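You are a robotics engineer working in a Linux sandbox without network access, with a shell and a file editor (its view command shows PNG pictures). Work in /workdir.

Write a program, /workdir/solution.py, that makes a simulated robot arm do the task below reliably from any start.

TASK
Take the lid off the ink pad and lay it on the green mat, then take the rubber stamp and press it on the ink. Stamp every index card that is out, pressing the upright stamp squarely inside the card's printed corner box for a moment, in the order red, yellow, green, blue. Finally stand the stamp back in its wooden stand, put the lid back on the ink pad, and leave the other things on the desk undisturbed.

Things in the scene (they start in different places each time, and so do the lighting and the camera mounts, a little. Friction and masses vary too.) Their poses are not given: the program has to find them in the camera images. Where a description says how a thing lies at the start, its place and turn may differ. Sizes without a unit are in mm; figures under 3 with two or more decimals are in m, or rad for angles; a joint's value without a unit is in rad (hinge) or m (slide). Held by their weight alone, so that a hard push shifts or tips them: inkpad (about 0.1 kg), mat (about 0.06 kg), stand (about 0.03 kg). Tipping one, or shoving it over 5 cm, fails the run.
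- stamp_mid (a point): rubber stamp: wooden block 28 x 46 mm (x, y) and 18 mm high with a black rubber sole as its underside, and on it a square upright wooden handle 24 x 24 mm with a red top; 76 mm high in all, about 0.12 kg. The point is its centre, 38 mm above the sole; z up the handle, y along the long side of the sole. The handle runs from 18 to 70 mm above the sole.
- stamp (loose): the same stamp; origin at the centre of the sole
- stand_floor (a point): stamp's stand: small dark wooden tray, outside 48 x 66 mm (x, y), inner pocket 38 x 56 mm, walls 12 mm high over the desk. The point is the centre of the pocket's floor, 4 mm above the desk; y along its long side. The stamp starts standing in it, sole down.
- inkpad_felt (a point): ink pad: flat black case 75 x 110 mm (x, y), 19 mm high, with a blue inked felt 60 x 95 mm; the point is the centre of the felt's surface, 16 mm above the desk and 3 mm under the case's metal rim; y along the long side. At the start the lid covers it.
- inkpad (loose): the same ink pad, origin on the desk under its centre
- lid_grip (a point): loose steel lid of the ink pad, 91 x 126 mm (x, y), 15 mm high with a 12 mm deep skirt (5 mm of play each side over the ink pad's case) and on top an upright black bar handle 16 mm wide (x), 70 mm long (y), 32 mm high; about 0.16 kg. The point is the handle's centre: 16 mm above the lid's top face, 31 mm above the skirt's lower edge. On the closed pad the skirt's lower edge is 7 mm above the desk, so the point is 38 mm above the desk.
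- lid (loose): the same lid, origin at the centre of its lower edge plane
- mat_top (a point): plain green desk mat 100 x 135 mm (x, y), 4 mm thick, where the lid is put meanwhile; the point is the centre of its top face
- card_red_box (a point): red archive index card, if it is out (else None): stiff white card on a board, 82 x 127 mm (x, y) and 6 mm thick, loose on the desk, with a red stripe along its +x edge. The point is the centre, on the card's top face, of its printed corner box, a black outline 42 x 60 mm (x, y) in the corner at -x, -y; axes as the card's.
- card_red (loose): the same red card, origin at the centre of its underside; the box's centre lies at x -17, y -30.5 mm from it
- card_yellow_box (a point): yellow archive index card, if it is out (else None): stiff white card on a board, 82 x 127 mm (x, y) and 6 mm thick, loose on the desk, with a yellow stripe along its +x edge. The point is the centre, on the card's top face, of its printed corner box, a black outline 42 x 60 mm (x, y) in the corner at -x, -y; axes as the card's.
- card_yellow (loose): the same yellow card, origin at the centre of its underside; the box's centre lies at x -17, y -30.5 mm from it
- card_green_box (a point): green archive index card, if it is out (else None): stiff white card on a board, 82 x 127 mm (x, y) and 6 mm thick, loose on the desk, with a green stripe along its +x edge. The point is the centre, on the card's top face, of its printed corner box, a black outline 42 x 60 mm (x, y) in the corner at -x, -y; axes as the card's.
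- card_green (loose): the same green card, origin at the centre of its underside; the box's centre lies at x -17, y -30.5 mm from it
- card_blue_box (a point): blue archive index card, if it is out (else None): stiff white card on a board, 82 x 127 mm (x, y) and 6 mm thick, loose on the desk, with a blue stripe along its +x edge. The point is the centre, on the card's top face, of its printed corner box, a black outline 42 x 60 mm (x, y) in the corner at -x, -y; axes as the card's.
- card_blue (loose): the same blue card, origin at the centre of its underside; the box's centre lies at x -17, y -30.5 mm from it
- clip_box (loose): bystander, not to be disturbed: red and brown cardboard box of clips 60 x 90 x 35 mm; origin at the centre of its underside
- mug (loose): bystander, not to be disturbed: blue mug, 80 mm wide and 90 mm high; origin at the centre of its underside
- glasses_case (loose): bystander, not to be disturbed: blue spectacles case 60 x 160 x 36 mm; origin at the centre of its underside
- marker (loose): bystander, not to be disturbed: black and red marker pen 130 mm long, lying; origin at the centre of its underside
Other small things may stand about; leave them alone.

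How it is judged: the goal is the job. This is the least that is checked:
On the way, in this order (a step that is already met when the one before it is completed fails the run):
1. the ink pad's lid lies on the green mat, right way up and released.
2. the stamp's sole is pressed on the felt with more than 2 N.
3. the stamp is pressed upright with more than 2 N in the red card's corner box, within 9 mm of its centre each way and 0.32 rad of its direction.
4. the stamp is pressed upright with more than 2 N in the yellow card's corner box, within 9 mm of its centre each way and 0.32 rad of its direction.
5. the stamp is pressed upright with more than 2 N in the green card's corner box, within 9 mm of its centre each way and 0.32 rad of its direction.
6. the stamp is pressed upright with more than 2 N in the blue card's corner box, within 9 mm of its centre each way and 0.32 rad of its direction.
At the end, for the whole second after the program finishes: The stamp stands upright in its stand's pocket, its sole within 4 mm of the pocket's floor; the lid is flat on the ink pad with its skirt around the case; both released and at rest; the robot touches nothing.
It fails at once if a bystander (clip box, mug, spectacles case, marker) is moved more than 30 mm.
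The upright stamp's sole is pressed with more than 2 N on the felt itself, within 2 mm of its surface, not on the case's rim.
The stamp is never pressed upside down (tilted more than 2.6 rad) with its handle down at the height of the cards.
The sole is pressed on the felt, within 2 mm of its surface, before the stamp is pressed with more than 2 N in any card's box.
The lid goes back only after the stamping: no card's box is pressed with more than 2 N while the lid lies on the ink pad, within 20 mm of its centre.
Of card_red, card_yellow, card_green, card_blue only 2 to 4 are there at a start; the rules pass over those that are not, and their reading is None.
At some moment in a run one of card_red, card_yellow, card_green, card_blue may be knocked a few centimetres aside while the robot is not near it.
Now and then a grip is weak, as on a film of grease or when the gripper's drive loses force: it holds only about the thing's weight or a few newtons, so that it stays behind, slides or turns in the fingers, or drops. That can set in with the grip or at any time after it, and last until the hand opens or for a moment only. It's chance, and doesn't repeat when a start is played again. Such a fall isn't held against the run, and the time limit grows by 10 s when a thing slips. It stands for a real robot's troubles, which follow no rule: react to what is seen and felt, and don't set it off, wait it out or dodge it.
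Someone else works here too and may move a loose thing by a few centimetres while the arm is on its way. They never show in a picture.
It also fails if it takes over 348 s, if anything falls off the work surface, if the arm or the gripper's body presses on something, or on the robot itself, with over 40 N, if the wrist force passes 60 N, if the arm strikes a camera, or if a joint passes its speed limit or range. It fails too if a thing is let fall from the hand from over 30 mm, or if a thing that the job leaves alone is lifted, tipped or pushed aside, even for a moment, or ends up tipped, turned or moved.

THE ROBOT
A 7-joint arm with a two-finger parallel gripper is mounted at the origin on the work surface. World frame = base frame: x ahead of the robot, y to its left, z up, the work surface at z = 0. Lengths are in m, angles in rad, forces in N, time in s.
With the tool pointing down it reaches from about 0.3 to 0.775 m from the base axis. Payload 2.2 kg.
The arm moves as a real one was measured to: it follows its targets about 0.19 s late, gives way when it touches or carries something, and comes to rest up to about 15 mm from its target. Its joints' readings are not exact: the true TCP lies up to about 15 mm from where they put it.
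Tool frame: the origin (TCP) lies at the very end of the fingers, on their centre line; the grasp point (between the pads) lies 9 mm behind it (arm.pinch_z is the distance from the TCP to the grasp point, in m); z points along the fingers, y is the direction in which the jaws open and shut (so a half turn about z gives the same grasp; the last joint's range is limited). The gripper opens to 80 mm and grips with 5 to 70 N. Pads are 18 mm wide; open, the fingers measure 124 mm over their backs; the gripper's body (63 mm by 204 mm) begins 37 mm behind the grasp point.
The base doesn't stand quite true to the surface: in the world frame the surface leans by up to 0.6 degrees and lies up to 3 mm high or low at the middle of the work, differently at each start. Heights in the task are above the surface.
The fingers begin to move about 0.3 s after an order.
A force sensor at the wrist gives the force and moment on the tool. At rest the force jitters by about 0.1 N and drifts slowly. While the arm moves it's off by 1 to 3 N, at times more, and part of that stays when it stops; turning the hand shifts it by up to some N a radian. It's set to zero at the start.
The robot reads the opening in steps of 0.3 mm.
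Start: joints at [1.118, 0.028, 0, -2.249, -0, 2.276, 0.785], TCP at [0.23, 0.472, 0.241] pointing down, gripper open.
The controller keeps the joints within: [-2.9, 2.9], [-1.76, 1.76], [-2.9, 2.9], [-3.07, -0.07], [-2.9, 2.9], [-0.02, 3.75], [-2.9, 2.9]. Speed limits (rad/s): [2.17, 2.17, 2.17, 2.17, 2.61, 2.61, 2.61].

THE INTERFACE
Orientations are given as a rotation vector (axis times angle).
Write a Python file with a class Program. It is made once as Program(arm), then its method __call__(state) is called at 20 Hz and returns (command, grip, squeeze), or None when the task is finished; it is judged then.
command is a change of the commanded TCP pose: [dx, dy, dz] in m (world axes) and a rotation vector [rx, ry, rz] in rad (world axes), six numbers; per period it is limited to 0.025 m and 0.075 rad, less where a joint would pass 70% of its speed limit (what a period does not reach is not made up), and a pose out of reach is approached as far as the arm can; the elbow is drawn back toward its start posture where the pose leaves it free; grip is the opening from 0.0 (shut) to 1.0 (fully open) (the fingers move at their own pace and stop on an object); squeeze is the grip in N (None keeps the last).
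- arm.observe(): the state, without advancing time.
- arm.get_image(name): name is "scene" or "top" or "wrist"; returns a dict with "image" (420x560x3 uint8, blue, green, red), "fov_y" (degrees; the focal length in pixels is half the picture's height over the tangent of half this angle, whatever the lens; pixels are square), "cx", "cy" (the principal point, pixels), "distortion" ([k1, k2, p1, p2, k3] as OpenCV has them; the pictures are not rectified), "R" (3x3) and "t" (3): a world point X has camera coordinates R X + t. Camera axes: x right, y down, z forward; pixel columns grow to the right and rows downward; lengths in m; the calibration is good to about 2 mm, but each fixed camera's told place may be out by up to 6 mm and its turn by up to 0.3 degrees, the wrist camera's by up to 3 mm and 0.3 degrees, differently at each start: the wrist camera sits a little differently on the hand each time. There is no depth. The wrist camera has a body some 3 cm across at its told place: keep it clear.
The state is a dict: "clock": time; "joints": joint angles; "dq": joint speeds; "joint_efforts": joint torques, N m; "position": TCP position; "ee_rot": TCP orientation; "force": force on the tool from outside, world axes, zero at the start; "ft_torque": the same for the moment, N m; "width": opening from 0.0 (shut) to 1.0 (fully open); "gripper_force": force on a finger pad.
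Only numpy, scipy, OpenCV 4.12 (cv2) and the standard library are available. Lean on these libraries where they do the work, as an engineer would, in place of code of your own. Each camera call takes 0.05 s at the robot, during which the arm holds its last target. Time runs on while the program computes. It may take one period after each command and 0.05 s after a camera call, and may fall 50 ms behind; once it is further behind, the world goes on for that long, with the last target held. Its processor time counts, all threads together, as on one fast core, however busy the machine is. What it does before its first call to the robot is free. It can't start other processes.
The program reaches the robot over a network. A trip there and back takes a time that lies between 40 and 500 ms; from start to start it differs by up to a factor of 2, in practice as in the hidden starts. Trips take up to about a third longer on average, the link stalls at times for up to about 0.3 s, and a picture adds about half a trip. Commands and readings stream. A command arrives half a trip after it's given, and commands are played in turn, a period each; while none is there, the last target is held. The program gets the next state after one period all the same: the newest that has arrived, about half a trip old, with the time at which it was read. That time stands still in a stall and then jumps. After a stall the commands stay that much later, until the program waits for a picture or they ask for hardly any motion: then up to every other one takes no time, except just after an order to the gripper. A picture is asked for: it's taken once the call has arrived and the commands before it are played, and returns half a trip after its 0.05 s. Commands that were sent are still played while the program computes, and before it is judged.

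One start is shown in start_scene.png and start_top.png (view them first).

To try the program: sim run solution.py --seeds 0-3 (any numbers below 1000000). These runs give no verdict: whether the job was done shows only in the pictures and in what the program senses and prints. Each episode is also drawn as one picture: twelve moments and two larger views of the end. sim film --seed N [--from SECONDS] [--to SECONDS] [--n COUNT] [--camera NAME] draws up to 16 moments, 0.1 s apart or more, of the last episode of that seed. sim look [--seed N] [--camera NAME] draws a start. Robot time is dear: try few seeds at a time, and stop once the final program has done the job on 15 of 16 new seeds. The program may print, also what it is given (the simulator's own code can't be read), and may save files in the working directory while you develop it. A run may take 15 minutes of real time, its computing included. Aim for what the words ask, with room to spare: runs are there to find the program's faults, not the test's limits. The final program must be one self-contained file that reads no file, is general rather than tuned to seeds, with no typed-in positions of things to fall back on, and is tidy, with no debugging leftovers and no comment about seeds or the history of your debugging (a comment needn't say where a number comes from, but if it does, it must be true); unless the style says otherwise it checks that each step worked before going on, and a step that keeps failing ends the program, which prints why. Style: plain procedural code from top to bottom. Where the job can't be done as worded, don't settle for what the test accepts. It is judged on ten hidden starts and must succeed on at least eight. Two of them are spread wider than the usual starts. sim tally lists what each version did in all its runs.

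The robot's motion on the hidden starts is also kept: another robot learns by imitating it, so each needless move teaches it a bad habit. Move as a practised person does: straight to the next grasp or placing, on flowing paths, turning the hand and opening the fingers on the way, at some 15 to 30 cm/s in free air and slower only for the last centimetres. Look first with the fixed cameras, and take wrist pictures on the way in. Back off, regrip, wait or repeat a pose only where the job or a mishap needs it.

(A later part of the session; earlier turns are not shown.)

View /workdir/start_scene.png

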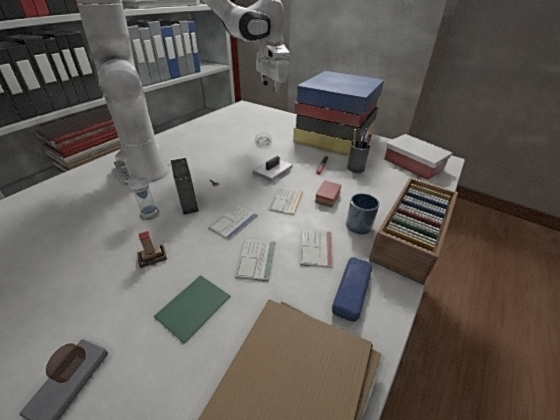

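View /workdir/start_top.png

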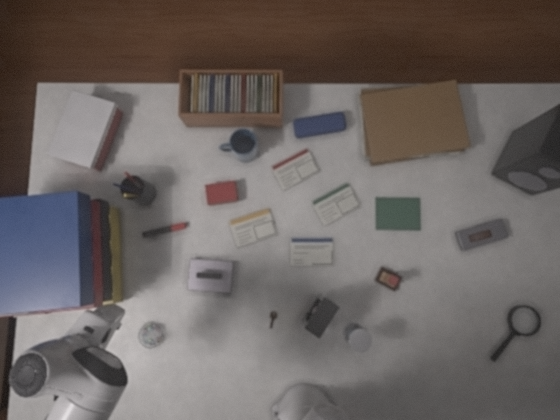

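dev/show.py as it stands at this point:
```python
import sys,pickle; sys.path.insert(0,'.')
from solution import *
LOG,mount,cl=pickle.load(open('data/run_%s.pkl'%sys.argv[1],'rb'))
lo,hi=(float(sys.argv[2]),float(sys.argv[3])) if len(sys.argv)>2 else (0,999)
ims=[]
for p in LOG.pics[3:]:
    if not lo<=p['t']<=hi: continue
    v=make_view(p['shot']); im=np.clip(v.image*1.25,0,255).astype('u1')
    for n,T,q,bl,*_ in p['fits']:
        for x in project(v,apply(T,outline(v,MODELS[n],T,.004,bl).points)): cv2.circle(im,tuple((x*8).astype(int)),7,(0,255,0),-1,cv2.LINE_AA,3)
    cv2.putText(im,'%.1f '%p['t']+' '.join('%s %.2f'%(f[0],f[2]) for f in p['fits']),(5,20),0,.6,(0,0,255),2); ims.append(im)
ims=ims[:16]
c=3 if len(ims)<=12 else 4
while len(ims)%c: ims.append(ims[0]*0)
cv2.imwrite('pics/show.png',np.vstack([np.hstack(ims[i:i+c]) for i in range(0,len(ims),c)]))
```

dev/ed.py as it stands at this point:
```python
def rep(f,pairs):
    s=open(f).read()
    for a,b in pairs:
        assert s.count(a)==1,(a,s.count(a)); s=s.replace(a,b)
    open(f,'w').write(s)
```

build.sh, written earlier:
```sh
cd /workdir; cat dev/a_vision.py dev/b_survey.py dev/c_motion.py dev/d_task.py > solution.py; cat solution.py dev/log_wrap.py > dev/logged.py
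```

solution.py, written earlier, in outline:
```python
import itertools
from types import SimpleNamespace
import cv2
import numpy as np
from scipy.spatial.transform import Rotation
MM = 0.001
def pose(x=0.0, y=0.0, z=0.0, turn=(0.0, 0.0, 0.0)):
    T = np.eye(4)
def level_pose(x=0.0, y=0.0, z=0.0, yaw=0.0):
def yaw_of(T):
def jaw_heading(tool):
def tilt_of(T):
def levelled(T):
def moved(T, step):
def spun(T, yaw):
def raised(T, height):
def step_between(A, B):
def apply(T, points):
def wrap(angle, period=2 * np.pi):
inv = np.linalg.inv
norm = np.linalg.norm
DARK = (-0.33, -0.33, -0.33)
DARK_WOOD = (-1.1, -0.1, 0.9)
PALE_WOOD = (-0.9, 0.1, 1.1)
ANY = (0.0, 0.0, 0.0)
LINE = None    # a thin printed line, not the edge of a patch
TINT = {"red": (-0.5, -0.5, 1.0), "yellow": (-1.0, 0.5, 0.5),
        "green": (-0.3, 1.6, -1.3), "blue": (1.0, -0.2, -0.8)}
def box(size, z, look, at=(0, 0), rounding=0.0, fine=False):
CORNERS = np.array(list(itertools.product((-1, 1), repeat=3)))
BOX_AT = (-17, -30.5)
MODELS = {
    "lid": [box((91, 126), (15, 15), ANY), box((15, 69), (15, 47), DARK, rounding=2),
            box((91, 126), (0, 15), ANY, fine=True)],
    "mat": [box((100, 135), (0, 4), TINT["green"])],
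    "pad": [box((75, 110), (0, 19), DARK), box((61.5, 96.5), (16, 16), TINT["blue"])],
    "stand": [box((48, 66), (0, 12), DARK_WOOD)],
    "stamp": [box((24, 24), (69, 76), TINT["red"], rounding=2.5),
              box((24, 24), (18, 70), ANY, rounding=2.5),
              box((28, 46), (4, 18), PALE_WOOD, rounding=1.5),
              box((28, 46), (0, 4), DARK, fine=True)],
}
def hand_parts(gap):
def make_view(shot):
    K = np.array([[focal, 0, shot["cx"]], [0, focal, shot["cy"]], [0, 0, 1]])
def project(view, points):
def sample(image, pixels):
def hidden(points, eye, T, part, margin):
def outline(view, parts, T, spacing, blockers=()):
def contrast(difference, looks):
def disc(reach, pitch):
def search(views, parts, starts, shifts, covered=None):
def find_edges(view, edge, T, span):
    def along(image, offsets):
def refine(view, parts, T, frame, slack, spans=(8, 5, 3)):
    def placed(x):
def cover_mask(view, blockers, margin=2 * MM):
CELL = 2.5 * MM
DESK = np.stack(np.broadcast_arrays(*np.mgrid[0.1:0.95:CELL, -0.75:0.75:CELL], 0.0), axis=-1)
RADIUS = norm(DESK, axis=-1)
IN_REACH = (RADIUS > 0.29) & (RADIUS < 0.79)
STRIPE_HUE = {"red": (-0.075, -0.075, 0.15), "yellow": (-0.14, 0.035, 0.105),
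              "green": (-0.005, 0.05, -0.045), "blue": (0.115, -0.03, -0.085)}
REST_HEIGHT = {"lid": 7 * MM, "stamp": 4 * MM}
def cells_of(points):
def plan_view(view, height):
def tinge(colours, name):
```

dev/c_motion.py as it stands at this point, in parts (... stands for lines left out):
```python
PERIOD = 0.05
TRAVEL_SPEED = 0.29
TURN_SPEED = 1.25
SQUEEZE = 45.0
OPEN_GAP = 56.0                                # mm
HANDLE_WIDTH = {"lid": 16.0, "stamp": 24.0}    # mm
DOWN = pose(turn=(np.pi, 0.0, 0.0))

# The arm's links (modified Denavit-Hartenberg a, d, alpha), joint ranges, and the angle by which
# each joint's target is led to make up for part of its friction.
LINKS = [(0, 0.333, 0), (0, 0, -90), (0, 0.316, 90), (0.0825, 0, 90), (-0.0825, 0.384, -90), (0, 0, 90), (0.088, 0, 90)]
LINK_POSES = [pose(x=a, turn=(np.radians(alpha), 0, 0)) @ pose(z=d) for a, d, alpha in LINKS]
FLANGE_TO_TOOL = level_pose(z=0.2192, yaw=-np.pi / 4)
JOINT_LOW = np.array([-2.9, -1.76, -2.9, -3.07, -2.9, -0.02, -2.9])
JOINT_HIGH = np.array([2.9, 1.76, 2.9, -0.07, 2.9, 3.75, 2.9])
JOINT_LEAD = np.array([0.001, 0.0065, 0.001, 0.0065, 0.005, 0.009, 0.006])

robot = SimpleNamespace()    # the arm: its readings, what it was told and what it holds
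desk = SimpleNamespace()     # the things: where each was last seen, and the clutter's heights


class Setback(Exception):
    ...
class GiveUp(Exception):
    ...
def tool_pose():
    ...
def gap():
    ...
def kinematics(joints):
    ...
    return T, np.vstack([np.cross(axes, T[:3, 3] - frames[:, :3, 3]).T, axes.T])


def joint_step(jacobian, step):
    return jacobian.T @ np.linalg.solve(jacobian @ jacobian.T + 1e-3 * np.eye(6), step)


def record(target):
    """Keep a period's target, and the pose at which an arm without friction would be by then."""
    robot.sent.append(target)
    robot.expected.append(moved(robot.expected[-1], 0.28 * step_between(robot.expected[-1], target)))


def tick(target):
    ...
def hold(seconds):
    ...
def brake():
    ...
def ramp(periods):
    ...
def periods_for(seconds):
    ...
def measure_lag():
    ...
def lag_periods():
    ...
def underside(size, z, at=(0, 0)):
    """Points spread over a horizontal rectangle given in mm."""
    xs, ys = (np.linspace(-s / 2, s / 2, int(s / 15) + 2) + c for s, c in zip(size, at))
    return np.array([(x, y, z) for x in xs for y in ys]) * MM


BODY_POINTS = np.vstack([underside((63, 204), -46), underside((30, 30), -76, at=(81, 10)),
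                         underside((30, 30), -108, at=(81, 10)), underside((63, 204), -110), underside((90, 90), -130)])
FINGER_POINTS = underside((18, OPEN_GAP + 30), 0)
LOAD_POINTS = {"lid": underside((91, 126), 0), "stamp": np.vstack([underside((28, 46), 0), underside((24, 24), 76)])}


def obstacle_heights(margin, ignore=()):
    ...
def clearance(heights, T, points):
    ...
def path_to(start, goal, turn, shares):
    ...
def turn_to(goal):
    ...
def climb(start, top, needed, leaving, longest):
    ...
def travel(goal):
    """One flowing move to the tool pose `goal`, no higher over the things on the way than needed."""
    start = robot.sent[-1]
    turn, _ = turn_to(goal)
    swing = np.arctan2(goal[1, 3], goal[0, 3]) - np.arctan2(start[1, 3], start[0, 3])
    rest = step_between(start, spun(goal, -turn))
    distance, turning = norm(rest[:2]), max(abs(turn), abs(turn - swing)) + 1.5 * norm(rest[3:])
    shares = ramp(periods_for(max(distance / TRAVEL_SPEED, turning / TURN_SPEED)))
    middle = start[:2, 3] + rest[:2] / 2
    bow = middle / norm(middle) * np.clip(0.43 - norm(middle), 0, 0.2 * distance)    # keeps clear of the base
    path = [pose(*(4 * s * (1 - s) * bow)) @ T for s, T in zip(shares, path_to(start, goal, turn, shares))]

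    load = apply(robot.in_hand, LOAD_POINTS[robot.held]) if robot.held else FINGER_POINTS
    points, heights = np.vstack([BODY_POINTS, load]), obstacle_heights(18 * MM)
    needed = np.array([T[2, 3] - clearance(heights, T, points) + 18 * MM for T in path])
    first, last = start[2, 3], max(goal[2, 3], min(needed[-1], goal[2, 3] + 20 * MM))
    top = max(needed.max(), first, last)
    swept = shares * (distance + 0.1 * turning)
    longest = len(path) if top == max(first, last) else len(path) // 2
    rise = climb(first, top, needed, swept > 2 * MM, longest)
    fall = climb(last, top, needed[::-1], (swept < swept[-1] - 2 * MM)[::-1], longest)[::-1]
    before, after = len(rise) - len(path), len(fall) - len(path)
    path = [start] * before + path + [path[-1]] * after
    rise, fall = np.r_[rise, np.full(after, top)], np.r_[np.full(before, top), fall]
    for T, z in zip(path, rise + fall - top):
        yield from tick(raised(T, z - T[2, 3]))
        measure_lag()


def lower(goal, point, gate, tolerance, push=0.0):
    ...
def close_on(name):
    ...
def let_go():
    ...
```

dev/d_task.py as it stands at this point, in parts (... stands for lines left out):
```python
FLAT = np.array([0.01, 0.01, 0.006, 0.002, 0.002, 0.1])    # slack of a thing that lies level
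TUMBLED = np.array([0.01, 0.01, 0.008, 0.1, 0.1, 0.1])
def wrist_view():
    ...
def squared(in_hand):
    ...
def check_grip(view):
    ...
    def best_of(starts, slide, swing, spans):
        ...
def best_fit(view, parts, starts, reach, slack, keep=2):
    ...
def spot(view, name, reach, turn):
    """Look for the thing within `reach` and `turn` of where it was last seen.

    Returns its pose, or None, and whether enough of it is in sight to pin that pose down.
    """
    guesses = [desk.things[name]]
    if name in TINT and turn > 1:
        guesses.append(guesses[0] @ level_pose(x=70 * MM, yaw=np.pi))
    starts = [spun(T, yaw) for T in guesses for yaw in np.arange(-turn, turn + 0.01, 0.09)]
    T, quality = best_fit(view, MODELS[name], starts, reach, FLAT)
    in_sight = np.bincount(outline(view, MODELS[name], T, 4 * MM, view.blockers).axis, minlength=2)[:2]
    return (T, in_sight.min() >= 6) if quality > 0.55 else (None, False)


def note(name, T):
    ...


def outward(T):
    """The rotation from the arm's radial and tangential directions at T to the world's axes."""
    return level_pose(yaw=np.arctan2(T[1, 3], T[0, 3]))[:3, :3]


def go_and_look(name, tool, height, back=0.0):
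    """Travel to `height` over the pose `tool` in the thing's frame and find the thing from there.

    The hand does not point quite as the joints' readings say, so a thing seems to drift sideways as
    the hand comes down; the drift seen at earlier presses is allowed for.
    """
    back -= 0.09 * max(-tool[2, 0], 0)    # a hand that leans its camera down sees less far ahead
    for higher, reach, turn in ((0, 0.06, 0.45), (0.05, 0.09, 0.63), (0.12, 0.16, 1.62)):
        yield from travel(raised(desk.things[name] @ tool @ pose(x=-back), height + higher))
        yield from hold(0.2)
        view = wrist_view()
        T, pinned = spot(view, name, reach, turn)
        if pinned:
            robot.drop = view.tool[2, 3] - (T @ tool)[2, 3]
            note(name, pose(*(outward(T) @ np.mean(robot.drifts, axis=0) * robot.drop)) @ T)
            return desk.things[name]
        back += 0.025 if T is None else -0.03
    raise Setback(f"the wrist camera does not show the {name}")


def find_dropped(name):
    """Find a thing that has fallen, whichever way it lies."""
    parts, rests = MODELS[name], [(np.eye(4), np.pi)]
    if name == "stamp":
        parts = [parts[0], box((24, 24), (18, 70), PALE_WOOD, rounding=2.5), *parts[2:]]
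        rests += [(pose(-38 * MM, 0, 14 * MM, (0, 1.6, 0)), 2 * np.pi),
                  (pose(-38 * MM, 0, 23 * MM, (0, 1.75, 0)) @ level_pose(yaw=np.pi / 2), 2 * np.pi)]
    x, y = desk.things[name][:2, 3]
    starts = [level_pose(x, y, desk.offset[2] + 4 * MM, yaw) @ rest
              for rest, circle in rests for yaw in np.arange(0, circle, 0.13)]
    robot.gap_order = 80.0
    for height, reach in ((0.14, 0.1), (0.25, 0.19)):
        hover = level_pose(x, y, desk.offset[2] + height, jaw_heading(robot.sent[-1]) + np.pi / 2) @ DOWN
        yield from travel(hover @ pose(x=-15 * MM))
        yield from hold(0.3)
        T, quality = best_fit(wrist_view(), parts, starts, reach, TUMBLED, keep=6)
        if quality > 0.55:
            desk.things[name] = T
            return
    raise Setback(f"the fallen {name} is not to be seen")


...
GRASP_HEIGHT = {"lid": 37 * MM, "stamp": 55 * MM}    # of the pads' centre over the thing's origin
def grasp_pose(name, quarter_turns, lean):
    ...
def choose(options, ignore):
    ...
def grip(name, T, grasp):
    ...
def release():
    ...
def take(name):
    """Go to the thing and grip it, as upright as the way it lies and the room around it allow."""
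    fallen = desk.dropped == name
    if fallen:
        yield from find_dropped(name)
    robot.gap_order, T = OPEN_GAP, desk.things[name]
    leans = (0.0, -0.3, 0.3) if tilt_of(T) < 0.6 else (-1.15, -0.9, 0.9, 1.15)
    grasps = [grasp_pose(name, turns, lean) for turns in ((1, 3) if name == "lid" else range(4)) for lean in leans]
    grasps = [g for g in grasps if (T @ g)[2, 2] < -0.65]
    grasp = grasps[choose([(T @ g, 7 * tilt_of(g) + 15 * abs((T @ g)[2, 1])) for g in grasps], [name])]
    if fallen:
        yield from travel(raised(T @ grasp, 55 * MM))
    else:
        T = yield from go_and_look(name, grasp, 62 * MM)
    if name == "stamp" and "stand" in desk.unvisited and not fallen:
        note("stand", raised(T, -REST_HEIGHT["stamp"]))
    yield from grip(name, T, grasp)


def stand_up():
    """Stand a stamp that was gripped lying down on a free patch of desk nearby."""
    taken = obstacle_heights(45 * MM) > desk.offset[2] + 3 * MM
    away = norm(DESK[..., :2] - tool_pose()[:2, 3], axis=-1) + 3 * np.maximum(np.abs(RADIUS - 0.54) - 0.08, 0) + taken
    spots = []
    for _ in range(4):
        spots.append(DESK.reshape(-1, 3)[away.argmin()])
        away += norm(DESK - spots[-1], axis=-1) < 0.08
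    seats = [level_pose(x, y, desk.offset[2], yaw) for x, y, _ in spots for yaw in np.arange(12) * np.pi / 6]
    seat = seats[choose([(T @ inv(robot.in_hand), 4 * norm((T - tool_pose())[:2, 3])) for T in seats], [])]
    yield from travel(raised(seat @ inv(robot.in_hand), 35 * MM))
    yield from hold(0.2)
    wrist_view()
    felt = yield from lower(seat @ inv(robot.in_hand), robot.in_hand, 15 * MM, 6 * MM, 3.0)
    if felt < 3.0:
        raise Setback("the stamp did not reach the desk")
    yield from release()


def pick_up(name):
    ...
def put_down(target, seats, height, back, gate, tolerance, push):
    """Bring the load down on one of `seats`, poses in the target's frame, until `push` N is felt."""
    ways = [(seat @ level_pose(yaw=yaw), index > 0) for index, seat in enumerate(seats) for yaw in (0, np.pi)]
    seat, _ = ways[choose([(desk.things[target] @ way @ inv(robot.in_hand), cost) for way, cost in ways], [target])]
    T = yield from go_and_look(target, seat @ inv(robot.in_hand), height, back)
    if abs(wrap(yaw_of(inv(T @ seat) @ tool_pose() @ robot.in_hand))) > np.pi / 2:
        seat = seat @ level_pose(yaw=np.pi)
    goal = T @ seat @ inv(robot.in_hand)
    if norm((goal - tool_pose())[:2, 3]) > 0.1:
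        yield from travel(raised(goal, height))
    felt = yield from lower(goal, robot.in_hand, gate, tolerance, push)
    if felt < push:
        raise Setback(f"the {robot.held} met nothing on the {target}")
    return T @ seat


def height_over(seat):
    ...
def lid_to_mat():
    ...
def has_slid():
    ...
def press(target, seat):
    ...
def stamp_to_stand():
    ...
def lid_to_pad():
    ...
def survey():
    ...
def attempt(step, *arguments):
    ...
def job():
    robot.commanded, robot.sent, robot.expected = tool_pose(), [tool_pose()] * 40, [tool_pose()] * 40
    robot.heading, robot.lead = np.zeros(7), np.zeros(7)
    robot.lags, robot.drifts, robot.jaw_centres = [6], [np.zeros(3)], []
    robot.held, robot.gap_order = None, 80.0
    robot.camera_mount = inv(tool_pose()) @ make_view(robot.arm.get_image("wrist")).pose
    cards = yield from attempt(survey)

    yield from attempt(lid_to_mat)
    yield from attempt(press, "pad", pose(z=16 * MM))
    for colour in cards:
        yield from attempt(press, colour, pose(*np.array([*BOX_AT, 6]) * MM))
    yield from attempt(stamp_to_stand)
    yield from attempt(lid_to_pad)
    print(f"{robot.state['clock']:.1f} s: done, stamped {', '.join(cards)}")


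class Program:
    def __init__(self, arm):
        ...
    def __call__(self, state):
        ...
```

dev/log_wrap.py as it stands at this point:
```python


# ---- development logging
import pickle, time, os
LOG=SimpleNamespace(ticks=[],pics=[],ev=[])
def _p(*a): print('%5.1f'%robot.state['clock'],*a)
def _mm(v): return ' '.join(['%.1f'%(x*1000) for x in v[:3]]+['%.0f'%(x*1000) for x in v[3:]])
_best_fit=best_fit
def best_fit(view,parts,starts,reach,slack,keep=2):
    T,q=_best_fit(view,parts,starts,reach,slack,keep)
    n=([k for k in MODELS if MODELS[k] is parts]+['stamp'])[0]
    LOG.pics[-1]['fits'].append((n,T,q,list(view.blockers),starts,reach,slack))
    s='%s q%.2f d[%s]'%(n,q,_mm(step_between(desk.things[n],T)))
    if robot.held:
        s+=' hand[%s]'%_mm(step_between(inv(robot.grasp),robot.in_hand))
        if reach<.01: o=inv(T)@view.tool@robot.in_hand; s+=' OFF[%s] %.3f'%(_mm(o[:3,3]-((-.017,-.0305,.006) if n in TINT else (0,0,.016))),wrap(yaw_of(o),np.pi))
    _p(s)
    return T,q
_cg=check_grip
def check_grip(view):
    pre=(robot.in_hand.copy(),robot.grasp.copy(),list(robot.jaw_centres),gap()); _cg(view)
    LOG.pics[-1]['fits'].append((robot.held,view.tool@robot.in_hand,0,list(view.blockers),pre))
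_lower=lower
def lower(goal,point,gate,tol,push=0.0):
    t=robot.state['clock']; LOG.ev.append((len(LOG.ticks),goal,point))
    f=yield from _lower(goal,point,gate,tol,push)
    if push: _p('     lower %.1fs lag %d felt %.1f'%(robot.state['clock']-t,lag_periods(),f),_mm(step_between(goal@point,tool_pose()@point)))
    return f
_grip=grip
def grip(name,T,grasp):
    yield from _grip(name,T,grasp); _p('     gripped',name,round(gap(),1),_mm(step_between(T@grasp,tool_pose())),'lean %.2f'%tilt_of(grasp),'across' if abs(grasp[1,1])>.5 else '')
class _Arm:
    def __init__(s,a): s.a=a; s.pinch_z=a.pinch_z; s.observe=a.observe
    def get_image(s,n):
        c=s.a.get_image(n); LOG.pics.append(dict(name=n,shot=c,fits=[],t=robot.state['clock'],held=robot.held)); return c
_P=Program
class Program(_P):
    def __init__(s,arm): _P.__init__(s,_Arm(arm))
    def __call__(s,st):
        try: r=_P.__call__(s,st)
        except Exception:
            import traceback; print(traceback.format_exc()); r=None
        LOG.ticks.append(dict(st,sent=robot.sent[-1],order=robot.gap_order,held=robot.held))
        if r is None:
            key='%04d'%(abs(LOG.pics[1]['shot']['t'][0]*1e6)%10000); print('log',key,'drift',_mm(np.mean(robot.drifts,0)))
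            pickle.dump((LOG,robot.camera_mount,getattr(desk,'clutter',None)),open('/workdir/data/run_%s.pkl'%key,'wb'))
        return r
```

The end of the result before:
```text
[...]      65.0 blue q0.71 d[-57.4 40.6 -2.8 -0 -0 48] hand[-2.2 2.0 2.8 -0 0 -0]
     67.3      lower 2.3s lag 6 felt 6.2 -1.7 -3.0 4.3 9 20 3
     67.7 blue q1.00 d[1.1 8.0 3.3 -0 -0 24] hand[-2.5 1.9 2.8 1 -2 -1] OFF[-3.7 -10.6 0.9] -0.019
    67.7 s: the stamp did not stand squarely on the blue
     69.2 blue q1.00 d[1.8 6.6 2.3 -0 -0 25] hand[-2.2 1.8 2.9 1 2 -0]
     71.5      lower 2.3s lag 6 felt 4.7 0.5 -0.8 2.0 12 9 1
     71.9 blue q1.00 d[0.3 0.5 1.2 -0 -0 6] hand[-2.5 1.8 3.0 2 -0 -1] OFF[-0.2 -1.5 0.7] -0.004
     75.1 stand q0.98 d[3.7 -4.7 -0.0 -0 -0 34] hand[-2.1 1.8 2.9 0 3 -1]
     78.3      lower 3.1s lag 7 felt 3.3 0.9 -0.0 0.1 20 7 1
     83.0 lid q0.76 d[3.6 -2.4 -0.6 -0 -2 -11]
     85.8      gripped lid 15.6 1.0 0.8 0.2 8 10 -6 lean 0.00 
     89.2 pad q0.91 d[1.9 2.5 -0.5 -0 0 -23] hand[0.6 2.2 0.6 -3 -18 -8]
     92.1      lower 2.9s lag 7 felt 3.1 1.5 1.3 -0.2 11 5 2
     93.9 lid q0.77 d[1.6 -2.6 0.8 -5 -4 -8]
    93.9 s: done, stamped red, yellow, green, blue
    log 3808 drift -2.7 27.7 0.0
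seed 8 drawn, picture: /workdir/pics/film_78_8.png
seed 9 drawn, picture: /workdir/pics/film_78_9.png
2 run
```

```bash
cd /workdir && python3 dev/show.py 3808 24 70; sim film --seed 8 --from 28 --to 49.2 --n 16; sim film --seed 9 --from 24 --to 47 --n 16
```

View /workdir/pics/show.png

```text
picture: /workdir/pics/part_0_8.png
picture: /workdir/pics/part_1_9.png
```

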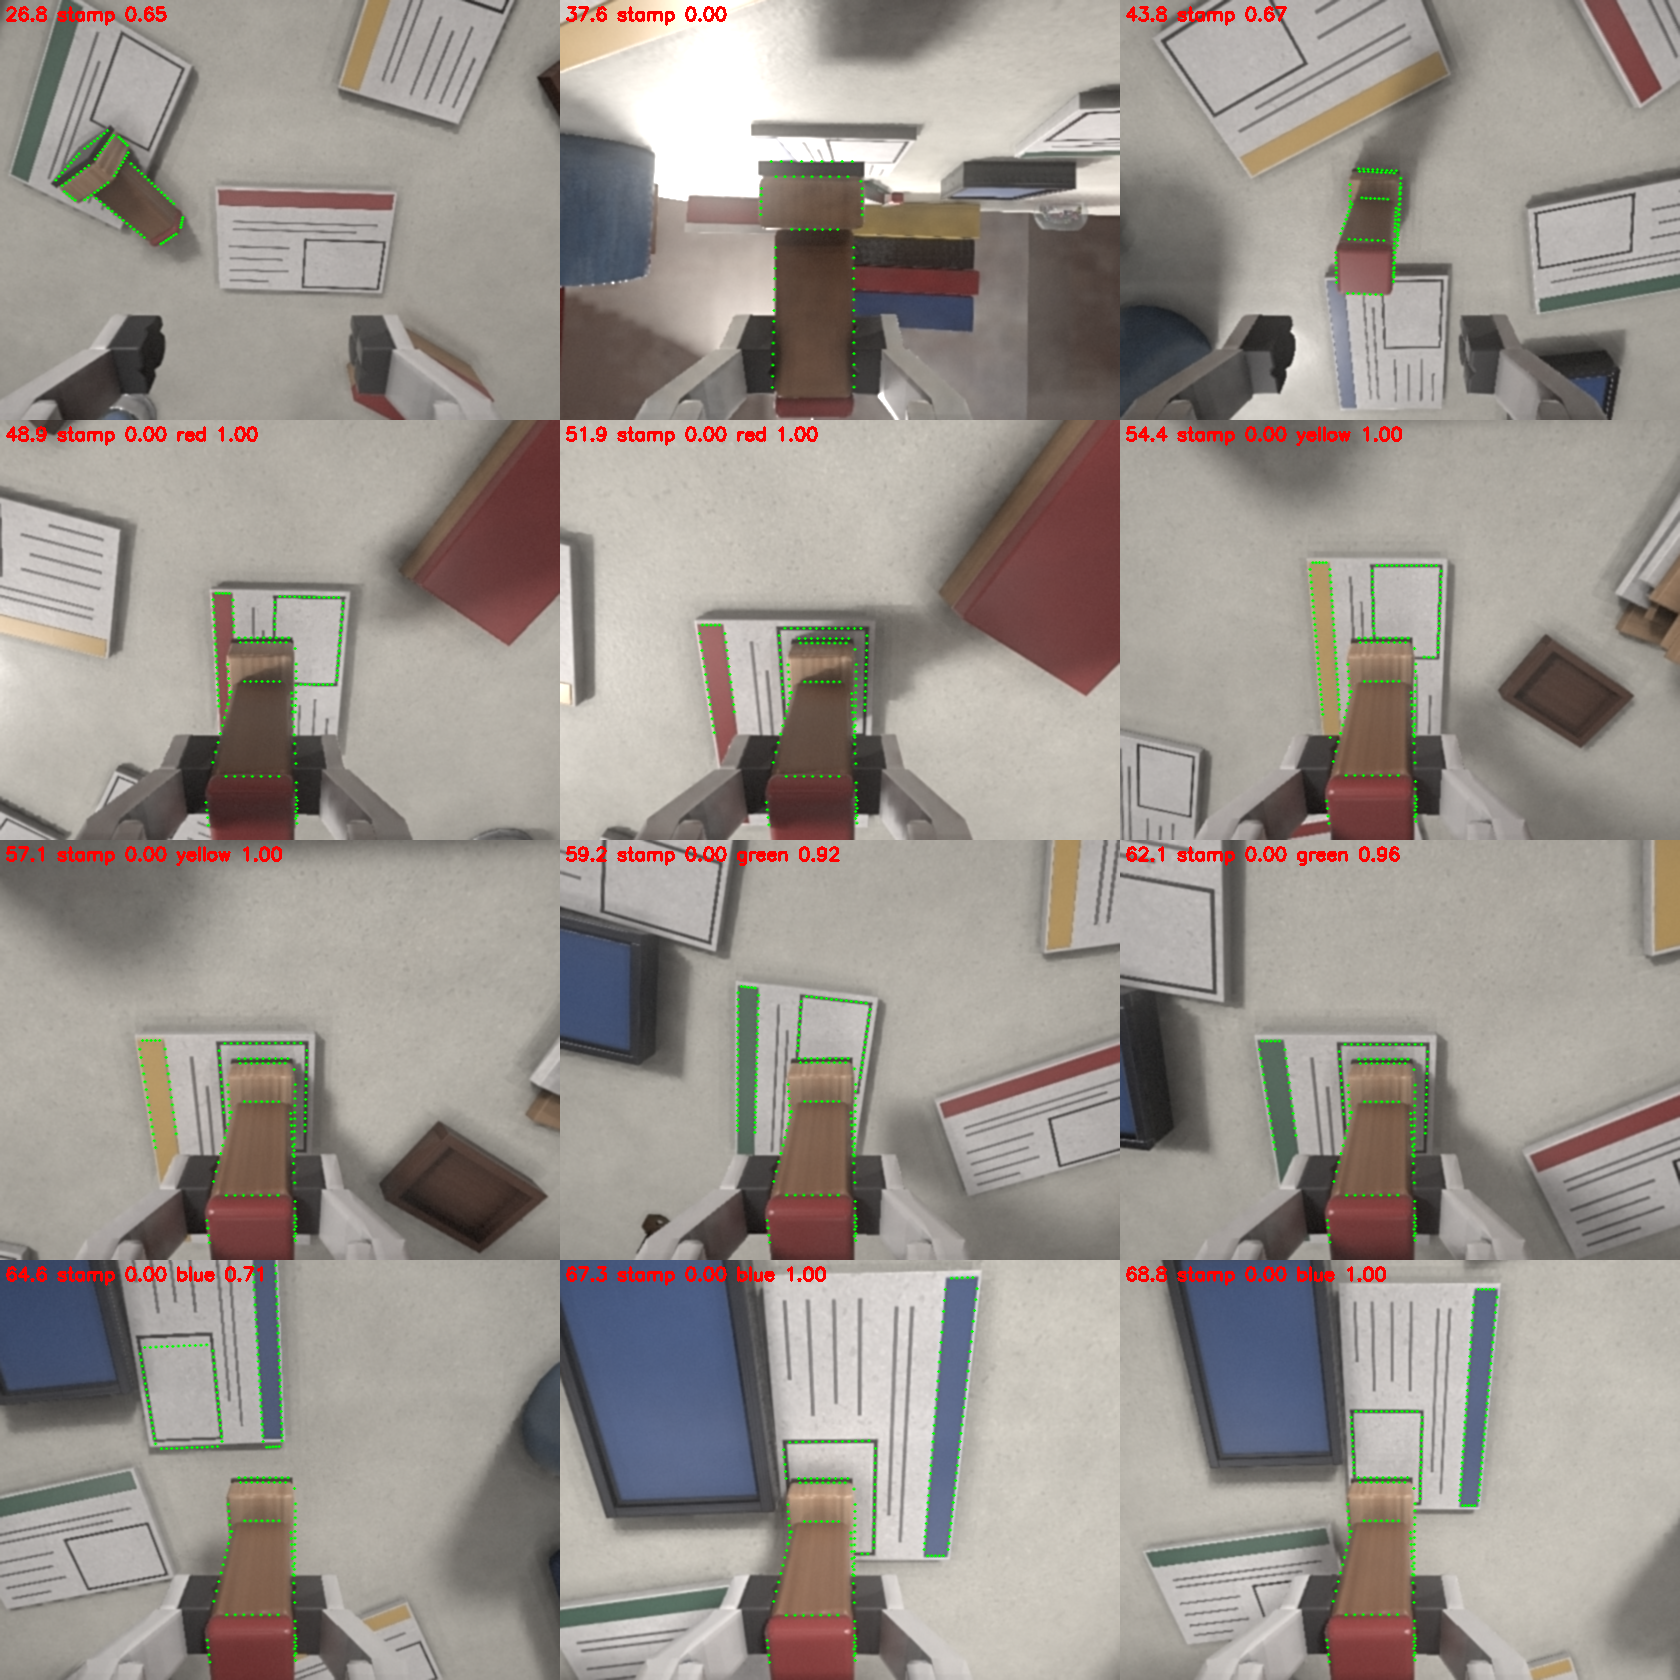

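View /workdir/pics/part_0_8.png

View /workdir/pics/part_1_9.png

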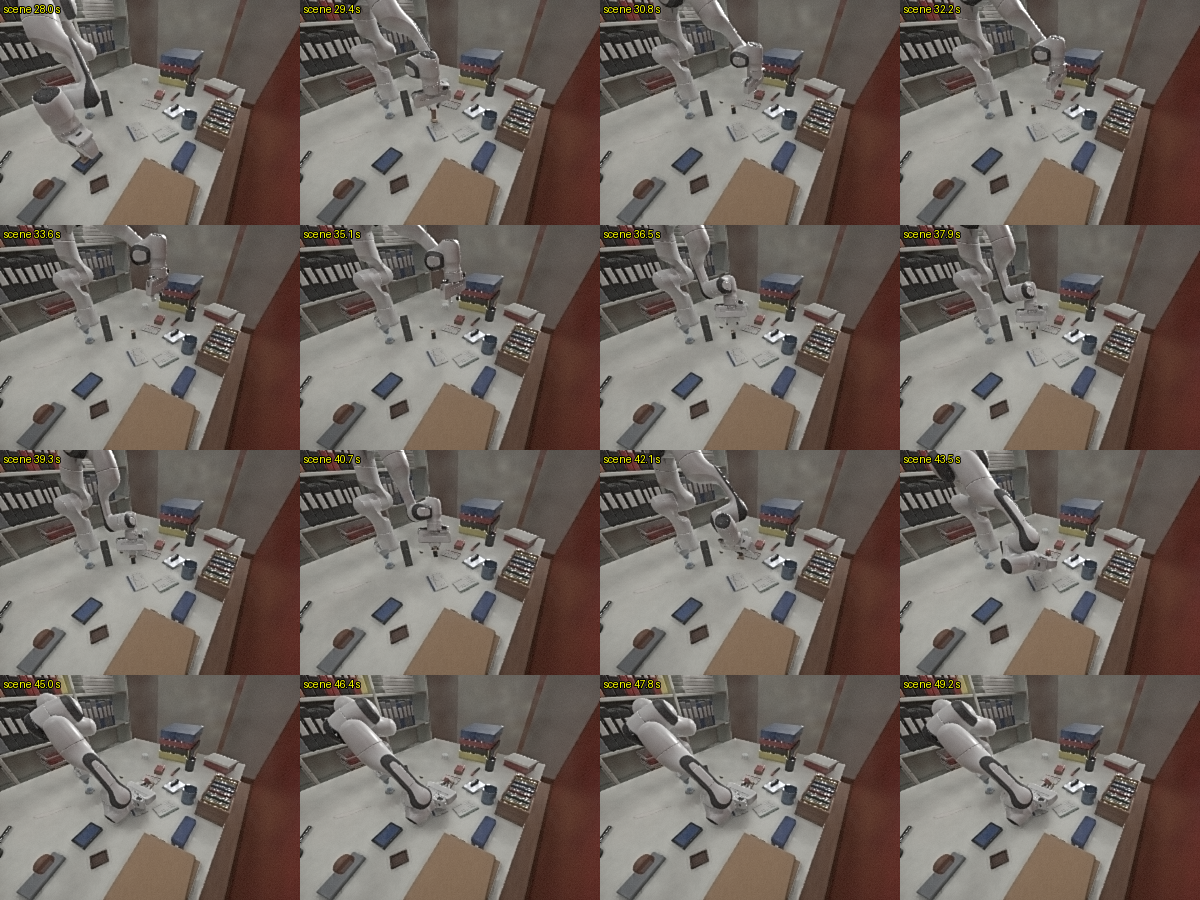

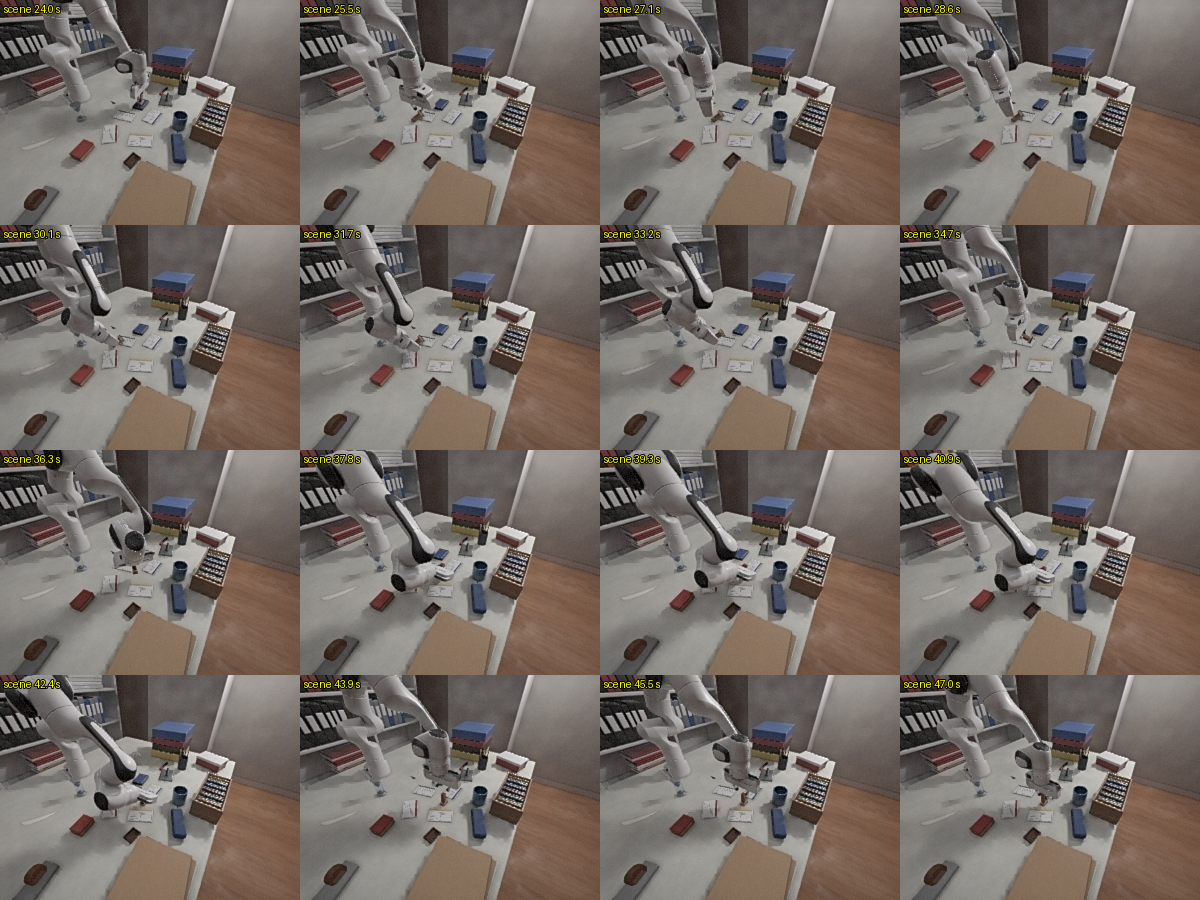

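```bash
cd /workdir && python3 - <<'E'
import sys,re; sys.path.insert(0,'dev')
from ed import rep
rep('dev/c_motion.py',[
("JOINT_HIGH = np.array([2.9, 1.76, 2.9, -0.07, 2.9, 3.75, 2.9])","JOINT_HIGH = np.array([2.9, 1.76, 2.9, -0.07, 2.9, 3.1, 2.9])    # the sixth stops short of the wrist's singularity\nJOINT_STEP = 0.55 * PERIOD * np.array([2.17] * 4 + [2.61] * 3)"),
("underside((63, 204), -110), underside((90, 90), -130)])","underside((63, 204), -110), underside((90, 90), -130),\n                         underside((120, 120), -210), underside((270, 270), -290)])"),
("+ 1.5 * norm(rest[3:])","+ 2 * norm(rest[3:])"),
("""        yield from tick(raised(T, z - T[2, 3]))
        measure_lag()
""","""        step = step_between(robot.sent[-1], raised(T, z - T[2, 3]))
        periods = int(np.max(np.abs(joint_step(kinematics(robot.state["joints"])[1], step)) / JOINT_STEP)) + 1
        for _ in range(periods):
            yield from tick(moved(robot.sent[-1], step / periods))
            measure_lag()
"""),
])
s=open('dev/d_task.py').read()
a=s.index("def go_and_look("); b=s.index("def find_dropped")
s=s[:a]+'''def look_from(tool):
    """Travel to the pose `tool` and take a wrist picture."""
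    yield from travel(tool)
    yield from hold(0.2)
    view = wrist_view()
    missed = step_between(tool_pose(), robot.sent[-1])
    if norm(missed[:3]) > 22 * MM or norm(missed[3:]) > 0.1:    # the controller has cut the move short
        start_afresh()
    return view


def go_and_look(name, tool, height, back=0.0):
    """Travel to `height` over the pose `tool` in the thing's frame and find the thing from there.

    The hand does not point quite as the joints' readings say, so a thing seems to drift sideways as
    the hand comes down; the drift seen at earlier presses is allowed for.
    """
    back -= 0.09 * max(-tool[2, 0], 0)    # a hand that leans its camera down sees less far ahead
    for higher, reach, turn in ((0, 0.085, 0.45), (0.05, 0.11, 0.63), (0.12, 0.16, 1.62)):
        for _ in range(2):
            expected = desk.things[name]
            view = yield from look_from(raised(expected @ tool @ pose(x=-back), height + higher))
            T, pinned = spot(view, name, reach, turn)
            if not pinned:
                break
            robot.drop = view.tool[2, 3] - (T @ tool)[2, 3]
            note(name, pose(*(outward(T) @ np.mean(robot.drifts, axis=0) * robot.drop)) @ T)
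            if norm(((T - expected) @ tool)[:2, 3]) < 55 * MM:
                return desk.things[name]
        back += 0.025 if T is None else -0.03
    raise Setback(f"the wrist camera does not show the {name}")


'''+s[b:]
open('dev/d_task.py','w').write(s)
rep('dev/d_task.py',[
("""        yield from travel(hover @ pose(x=-15 * MM))
        yield from hold(0.3)
        T, quality = best_fit(wrist_view(), parts,""","""        view = yield from look_from(hover @ pose(x=-15 * MM))
        T, quality = best_fit(view, parts,"""),
("""    yield from travel(raised(seat @ inv(robot.in_hand), 35 * MM))
    yield from hold(0.2)
    wrist_view()
""","""    yield from look_from(raised(seat @ inv(robot.in_hand), 35 * MM))
"""),
("(-1.15, -0.9, 0.9, 1.15)","(-0.9, -0.75, 0.75, 0.9)"),
("if (T @ g)[2, 2] < -0.65]","if (T @ g)[2, 2] < -0.55]"),
("7 * tilt_of(g) + 15","7 * max(tilt_of(g), tilt_of(T @ g)) + 15"),
("""    goal = T @ seat @ inv(robot.in_hand)
    if norm((goal - tool_pose())[:2, 3]) > 0.1:
        yield from travel(raised(goal, height))
    felt = yield from lower(goal,""","""    felt = yield from lower(T @ seat @ inv(robot.in_hand),"""),
("""    robot.commanded, robot.sent, robot.expected = tool_pose(), [tool_pose()] * 40, [tool_pose()] * 40
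    robot.heading, robot.lead = np.zeros(7), np.zeros(7)
""","    start_afresh()\n"),
("        yield from travel(raised(T @ grasp, 55 * MM))","        yield from look_from(raised(T @ grasp, 55 * MM))"),
])
rep('dev/c_motion.py',[("def record(target):",'''def start_afresh():
    """Take the pose at which the arm rests as its target."""
    robot.commanded, robot.sent, robot.expected = tool_pose(), [tool_pose()] * 40, [tool_pose()] * 40
    robot.heading, robot.lead = np.zeros(7), np.zeros(7)


def record(target):''')])
E
sh dev/build.sh; python3 - <<'E'
import sys,pickle,time; sys.path.insert(0,'/workdir')
from solution import *
for key in '1347 8490 2854 3934 4947 7151 3079 4132 3808'.split():
  LOG,mount,cl=pickle.load(open('/workdir/data/run_%s.pkl'%key,'rb')); o=[]
  for p in LOG.pics[3:]:
    v=make_view(p['shot'])
    for f in p['fits']:
        if len(f)==7 and abs(f[5]-.06)<1e-6:
            v.blockers=f[3]; T,q=best_fit(v,MODELS[f[0]],f[4],.085,f[6]); d=norm((T-f[1])[:3,3])*1000
            if d>1.5 or q<.7: o.append('%s@%.0f %.2f->%.2f d%.1f'%(f[0],p['t'],f[2],q,d))
            if f[0]=='stamp':
                T2,q=best_fit(v,MODELS['stamp'][:3],f[4],.085,f[6]); o.append('(%.2f d%.1f)'%(q,norm((T2-T)[:3,3])*1000))
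  print(key,o, 'q6 max %.2f'%max(l['joints'][5] for l in LOG.ticks))
E
```

```text
1347 ['lid@5 0.73->0.74 d1.9', 'stamp@20 0.64->0.67 d2.1', '(0.78 d0.2)', '(0.81 d0.2)'] q6 max 2.73
8490 ['mat@10 0.91->0.91 d20.4', 'stamp@19 0.66->0.67 d0.1', '(0.77 d2.0)', '(0.94 d0.8)'] q6 max 2.88
2854 ['(0.89 d0.1)', 'lid@48 0.79->0.86 d3.2'] q6 max 2.84
3934 ['(0.90 d0.8)'] q6 max 2.85
4947 ['(0.88 d0.7)'] q6 max 2.82
7151 ['(0.93 d0.0)'] q6 max 2.78
3079 ['(0.83 d0.5)', 'stand@54 0.97->1.00 d14.1', 'stand@58 1.00->0.91 d13.0'] q6 max 2.87
4132 ['(0.88 d0.3)'] q6 max 2.70
3808 ['stamp@14 0.63->0.63 d0.0', '(0.73 d5.4)', 'stamp@44 0.67->0.67 d0.3', '(0.68 d0.7)', 'blue@65 0.71->1.00 d5.4'] q6 max 2.93
```

```bash
cd /workdir && python3 - <<'E'
import sys,re; sys.path.insert(0,'dev')
from ed import rep
rep('dev/c_motion.py',[("2.9, 3.1, 2.9])    # the sixth stops short of the wrist's singularity","2.9, 3.25, 2.9])    # the sixth: as far as the wrist stays nimble")])
rep('dev/d_task.py',[("if quality > 0.55 else (None, False)","if quality > 0.52 else (None, False)")])
E
sh dev/build.sh
cat > dev/mkdrop.sh <<'E'
# usage: mkdrop.sh name seconds-after-grip speed
cp dev/logged.py dev/drop.py; cat >> dev/drop.py <<F
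_P2=Program
class Program(_P2):
    n=0; left=None
    def __call__(s,st):
        if s.left is not None and 0<s.left<3: st=dict(st,width=0.0)
        r=_P2.__call__(s,st)
        if r is None: return r
        s.n+=robot.held=='$1'
        if s.left is None and s.n>$2*20 and norm(r[0][:2])>$3*.05: s.left=18; _p('TEST DROP')
        if s.left: s.left-=1; return r[0],.42,r[2]
        return r
F
E
sh dev/mkdrop.sh stamp 6 .15; sim run dev/drop.py --seeds 8,10,11
```

```text
seed 8: ran (93.93 s, 4.45 s of it while the program computed)
  peaks (forces smoothed over 0.04 s; joint_speed as a share of its limit): {'wrist_N': 12.49, 'joint_speed': 0.47}; upsets: ['mat was moved 16 mm at 11.0 s', 'card_blue knocked at 15.6 s']
  printed:
      5.5 lid q0.84 d[0.2 -6.5 4.3 -0 1 17]
      8.5      gripped lid 15.6 0.2 -0.1 0.7 9 1 2 lean 0.00 
     12.2 mat q0.88 d[15.9 14.0 -3.2 -0 0 2] hand[0.8 -0.5 -1.8 1 19 2]
     14.3      lower 2.1s lag 6 felt 3.3 0.0 -1.7 5.4 -14 -2 -18
     18.3 stamp q0.70 d[-8.5 -7.8 1.8 -0 0 62]
     21.1      gripped stamp 23.9 1.7 -0.5 1.4 3 2 0 lean 0.00 
     23.1 pad q0.86 d[-2.1 -3.8 1.0 -0 0 11] hand[0.6 -0.7 -1.6 3 -58 -2]
     25.9      lower 2.8s lag 6 felt 4.9 1.4 0.9 1.6 -7 8 -2
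     26.3 pad q0.72 d[2.0 -0.4 -0.1 -0 -0 6] hand[0.3 -0.9 -1.3 4 -57 -3] OFF[0.5 -1.0 1.2] -0.007
     28.5 TEST DROP
     29.5 red q1.00 d[7.5 2.1 -1.7 0 -0 12] hand[0.3 -0.9 -1.3 4 -57 -3]
    30.0 s: the stamp slipped out of the fingers
     31.1 stamp q0.40 d[11.6 34.3 31.2 1396 -1349 -1166]
     33.0 stamp q0.80 d[-19.2 -73.5 14.5 1418 1027 -1294]
     39.5      gripped stamp 25.6 1.2 -0.0 6.9 0 4 -1 lean 0.75 across
     46.0      lower 1.7s lag 5 felt 6.9 0.2 -0.2 11.0 -5 6 -1
     49.4 stamp q0.75 d[-11.3 -15.7 -14.0 -0 -0 -80]
     52.0      gripped stamp 23.6 1.5 0.4 0.1 -9 1 -2 lean 0.00 across
     53.6 red q1.00 d[-2.5 0.1 -0.1 0 0 -4] hand[2.3 -0.8 -0.2 -0 -1 -3]
     56.8      lower 3.1s lag 5 felt 4.7 0.9 0.2 -1.0 3 4 -0
     57.3 red q1.00 d[-1.4 0.9 0.4 -0 -0 4] hand[2.5 -0.7 -1.1 0 -8 -3] OFF[-0.8 -2.3 -0.6] -0.004
     59.8 green q0.98 d[3.2 -0.6 -0.4 -0 -0 24] hand[2.4 -0.8 -0.6 1 -8 -2]
     63.1      lower 3.3s lag 6 felt 4.8 1.7 -2.3 -1.8 -8 6 5
     63.5 green q0.99 d[-1.0 0.7 -0.1 0 -0 5] hand[3.1 -0.9 -1.6 2 -10 -2] OFF[2.7 -1.9 -0.7] -0.000
     66.3 blue q0.92 d[4.9 77.9 -2.5 -0 0 10] hand[2.6 -0.7 -1.2 -0 -10 -2]
     67.7 blue q1.00 d[2.2 -0.8 3.9 -0 -0 -0] hand[2.4 -0.8 -1.0 0 -10 -2]
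     70.9      lower 3.2s lag 6 felt 4.5 -0.0 -0.6 -2.9 6 2 5
     71.3 blue q0.90 d[0.1 0.8 0.2 -0 -0 -2] hand[2.3 -0.7 -1.1 -0 -13 -2] OFF[1.5 0.6 -3.0] 0.006
     74.3 stand q1.00 d[0.0 -2.2 2.3 -0 0 76] hand[2.7 -0.6 -1.6 2 -17 -1]
     77.1      lower 2.8s lag 6 felt 3.3 -1.3 -1.2 -2.5 -5 12 -1
     81.8 lid q0.83 d[1.5 -0.2 2.6 1 1 7]
     84.3      gripped lid 15.6 1.0 1.6 0.5 -1 2 -3 lean 0.00 
     87.7 pad q0.95 d[1.5 1.4 -0.7 -0 -0 8] hand[-2.4 0.1 3.4 -4 -16 1]
     90.4      lower 2.7s lag 6 felt 3.2 -0.1 -0.4 2.7 -4 6 -1
     92.4 lid q0.83 d[-0.0 -3.9 -0.6 -52 4 -5]
    92.4 s: done, stamped red, green, blue
    log 9700 drift 9.7 23.7 0.0
seed 10: ran (65.01 s, 3.12 s of it while the program computed)
  peaks (forces smoothed over 0.04 s; joint_speed as a share of its limit): {'wrist_N': 5.96, 'joint_speed': 0.36}; upsets: ['card_green knocked at 20.4 s']
  printed:
      3.9 lid q0.93 d[4.3 -9.1 9.0 -2 -1 9]
      6.9      gripped lid 15.6 -6.3 -1.9 -4.2 -6 15 10 lean 0.30 
     10.1 mat q0.85 d[-3.6 -1.5 -7.0 0 -0 20] hand[2.8 -0.7 -3.8 -1 3 3]
     12.2      lower 2.2s lag 9 felt 3.6 0.7 -0.5 2.8 -4 8 7
     16.6 stamp q0.87 d[1.7 5.4 0.3 -0 -0 -67]
     19.2      gripped stamp 23.6 1.0 -0.6 0.6 -6 -3 10 lean 0.00 
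     21.1 pad q0.96 d[-2.8 -3.0 -3.0 -0 0 7] hand[1.4 -1.4 1.5 2 -4 -2]
     23.3      lower 2.2s lag 8 felt 4.5 0.1 0.4 -1.1 -15 1 3
     23.7 pad q0.93 d[0.2 3.1 -0.1 -0 0 5] hand[1.4 -1.4 1.3 1 -8 -3] OFF[0.4 -2.6 -0.8] -0.003
     25.9 yellow q1.00 d[-3.0 1.0 -3.2 -0 -0 21] hand[1.3 -1.3 1.6 2 -7 -1]
     28.9      lower 2.9s lag 5 felt 4.9 0.9 -0.1 1.1 2 5 -5
     29.4 yellow q1.00 d[-0.2 0.5 0.9 -0 -0 5] hand[1.4 -1.4 1.4 3 -9 -1] OFF[1.0 -0.3 0.3] -0.010
     29.9 TEST DROP
    30.9 s: the stamp slipped out of the fingers
     32.3 stamp q0.85 d[-3.9 -8.3 12.8 -1436 1048 1511]
     37.1      gripped stamp 24.1 1.9 -0.9 5.7 2 7 -0 lean 0.90 across
     43.9      lower 2.7s lag 5 felt 3.1 1.9 0.3 -3.9 -8 -3 -12
     48.6 stamp q0.50 d[18.8 -22.0 -16.2 -0 -0 -74]
     49.7 stamp q0.44 d[12.9 -11.1 1.8 0 -0 -109]
     51.1 stamp q0.33 d[22.7 -36.6 -0.7 0 0 1272]
    51.1 s: the wrist camera does not show the stamp
     52.7 stamp q0.49 d[19.1 -23.1 -18.1 0 -0 -89]
     53.9 stamp q0.44 d[13.0 -11.2 1.1 0 -0 -112]
     55.2 stamp q0.35 d[22.6 -36.5 -0.9 0 -0 1276]
    55.2 s: the wrist camera does not show the stamp
     56.9 stamp q0.27 d[12.7 -8.0 0.0 0 -0 -467]
     58.0 stamp q0.44 d[12.8 -11.1 2.4 0 -0 -110]
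     59.4 stamp q0.34 d[22.8 -35.8 1.8 0 0 1220]
    59.4 s: the wrist camera does not show the stamp
     61.0 stamp q0.49 d[20.1 -24.4 -20.1 -0 -0 -67]
     62.2 stamp q0.42 d[12.4 -10.6 2.6 0 -0 -90]
     63.5 stamp q0.35 d[23.0 -36.4 -0.9 0 0 1302]
    63.5 s: the wrist camera does not show the stamp
    63.2 s: giving up: the same step has failed five times
    log 3720 drift 9.4 28.7 0.0
seed 11: ran (53.56 s, 3.55 s of it while the program computed)
  peaks (forces smoothed over 0.04 s; joint_speed as a share of its limit): {'wrist_N': 5.63, 'joint_speed': 0.39}; upsets: ['card_green knocked at 23.4 s']
  printed:
      5.2 lid q0.90 d[-0.7 -6.8 -0.8 -2 2 12]
      7.7      gripped lid 15.6 -0.0 -0.1 -0.0 8 -10 -1 lean 0.30 
     11.2 mat q0.83 d[21.3 -0.4 -1.7 0 -0 -1] hand[0.2 1.3 -2.3 -4 27 -0]
     13.1      lower 1.9s lag 4 felt 8.8 0.6 0.9 3.1 -13 -11 -3
     17.7 stamp q0.72 d[10.3 4.1 1.9 -0 -1 1]
     20.3      gripped stamp 23.6 0.9 0.2 -0.3 6 11 4 lean 0.00 
     24.0 pad q0.99 d[2.9 -1.7 2.5 -0 -0 -2] hand[-0.7 1.1 -1.3 4 9 -1]
     26.4      lower 2.5s lag 6 felt 4.7 1.8 1.0 -0.7 8 0 -7
     26.8 pad q0.98 d[1.8 0.5 0.4 -0 0 4] hand[-0.5 1.0 -1.7 5 20 -0] OFF[0.4 0.1 -0.7] -0.010
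     27.2 TEST DROP
    28.3 s: the stamp slipped out of the fingers
     29.6 stamp q0.34 d[2.3 36.5 28.6 1127 1499 1402]
     31.4 stamp q0.63 d[5.2 37.9 -9.5 80 -43 2933]
    36.6 s: the fingers missed the stamp's handle
     38.0 stamp q0.55 d[6.1 1.3 10.8 45 -83 26]
    42.5 s: the fingers missed the stamp's handle
     43.9 stamp q0.51 d[-7.7 -33.3 13.6 -1636 342 27]
     45.8 stamp q0.50 d[-2.6 -9.0 2.5 8 13 -7]
    45.8 s: the fallen stamp is not to be seen
     47.6 stamp q0.56 d[0.9 -1.7 4.6 3 -22 24]
    52.1 s: the fingers missed the stamp's handle
    52.1 s: giving up: the same step has failed five times
    log 6542 drift 9.9 14.4 0.0
seed 8 drawn, picture: /workdir/pics/film_81_8.png
seed 10 drawn, picture: /workdir/pics/film_81_10.png
seed 11 drawn, picture: /workdir/pics/film_81_11.png
3 run
```

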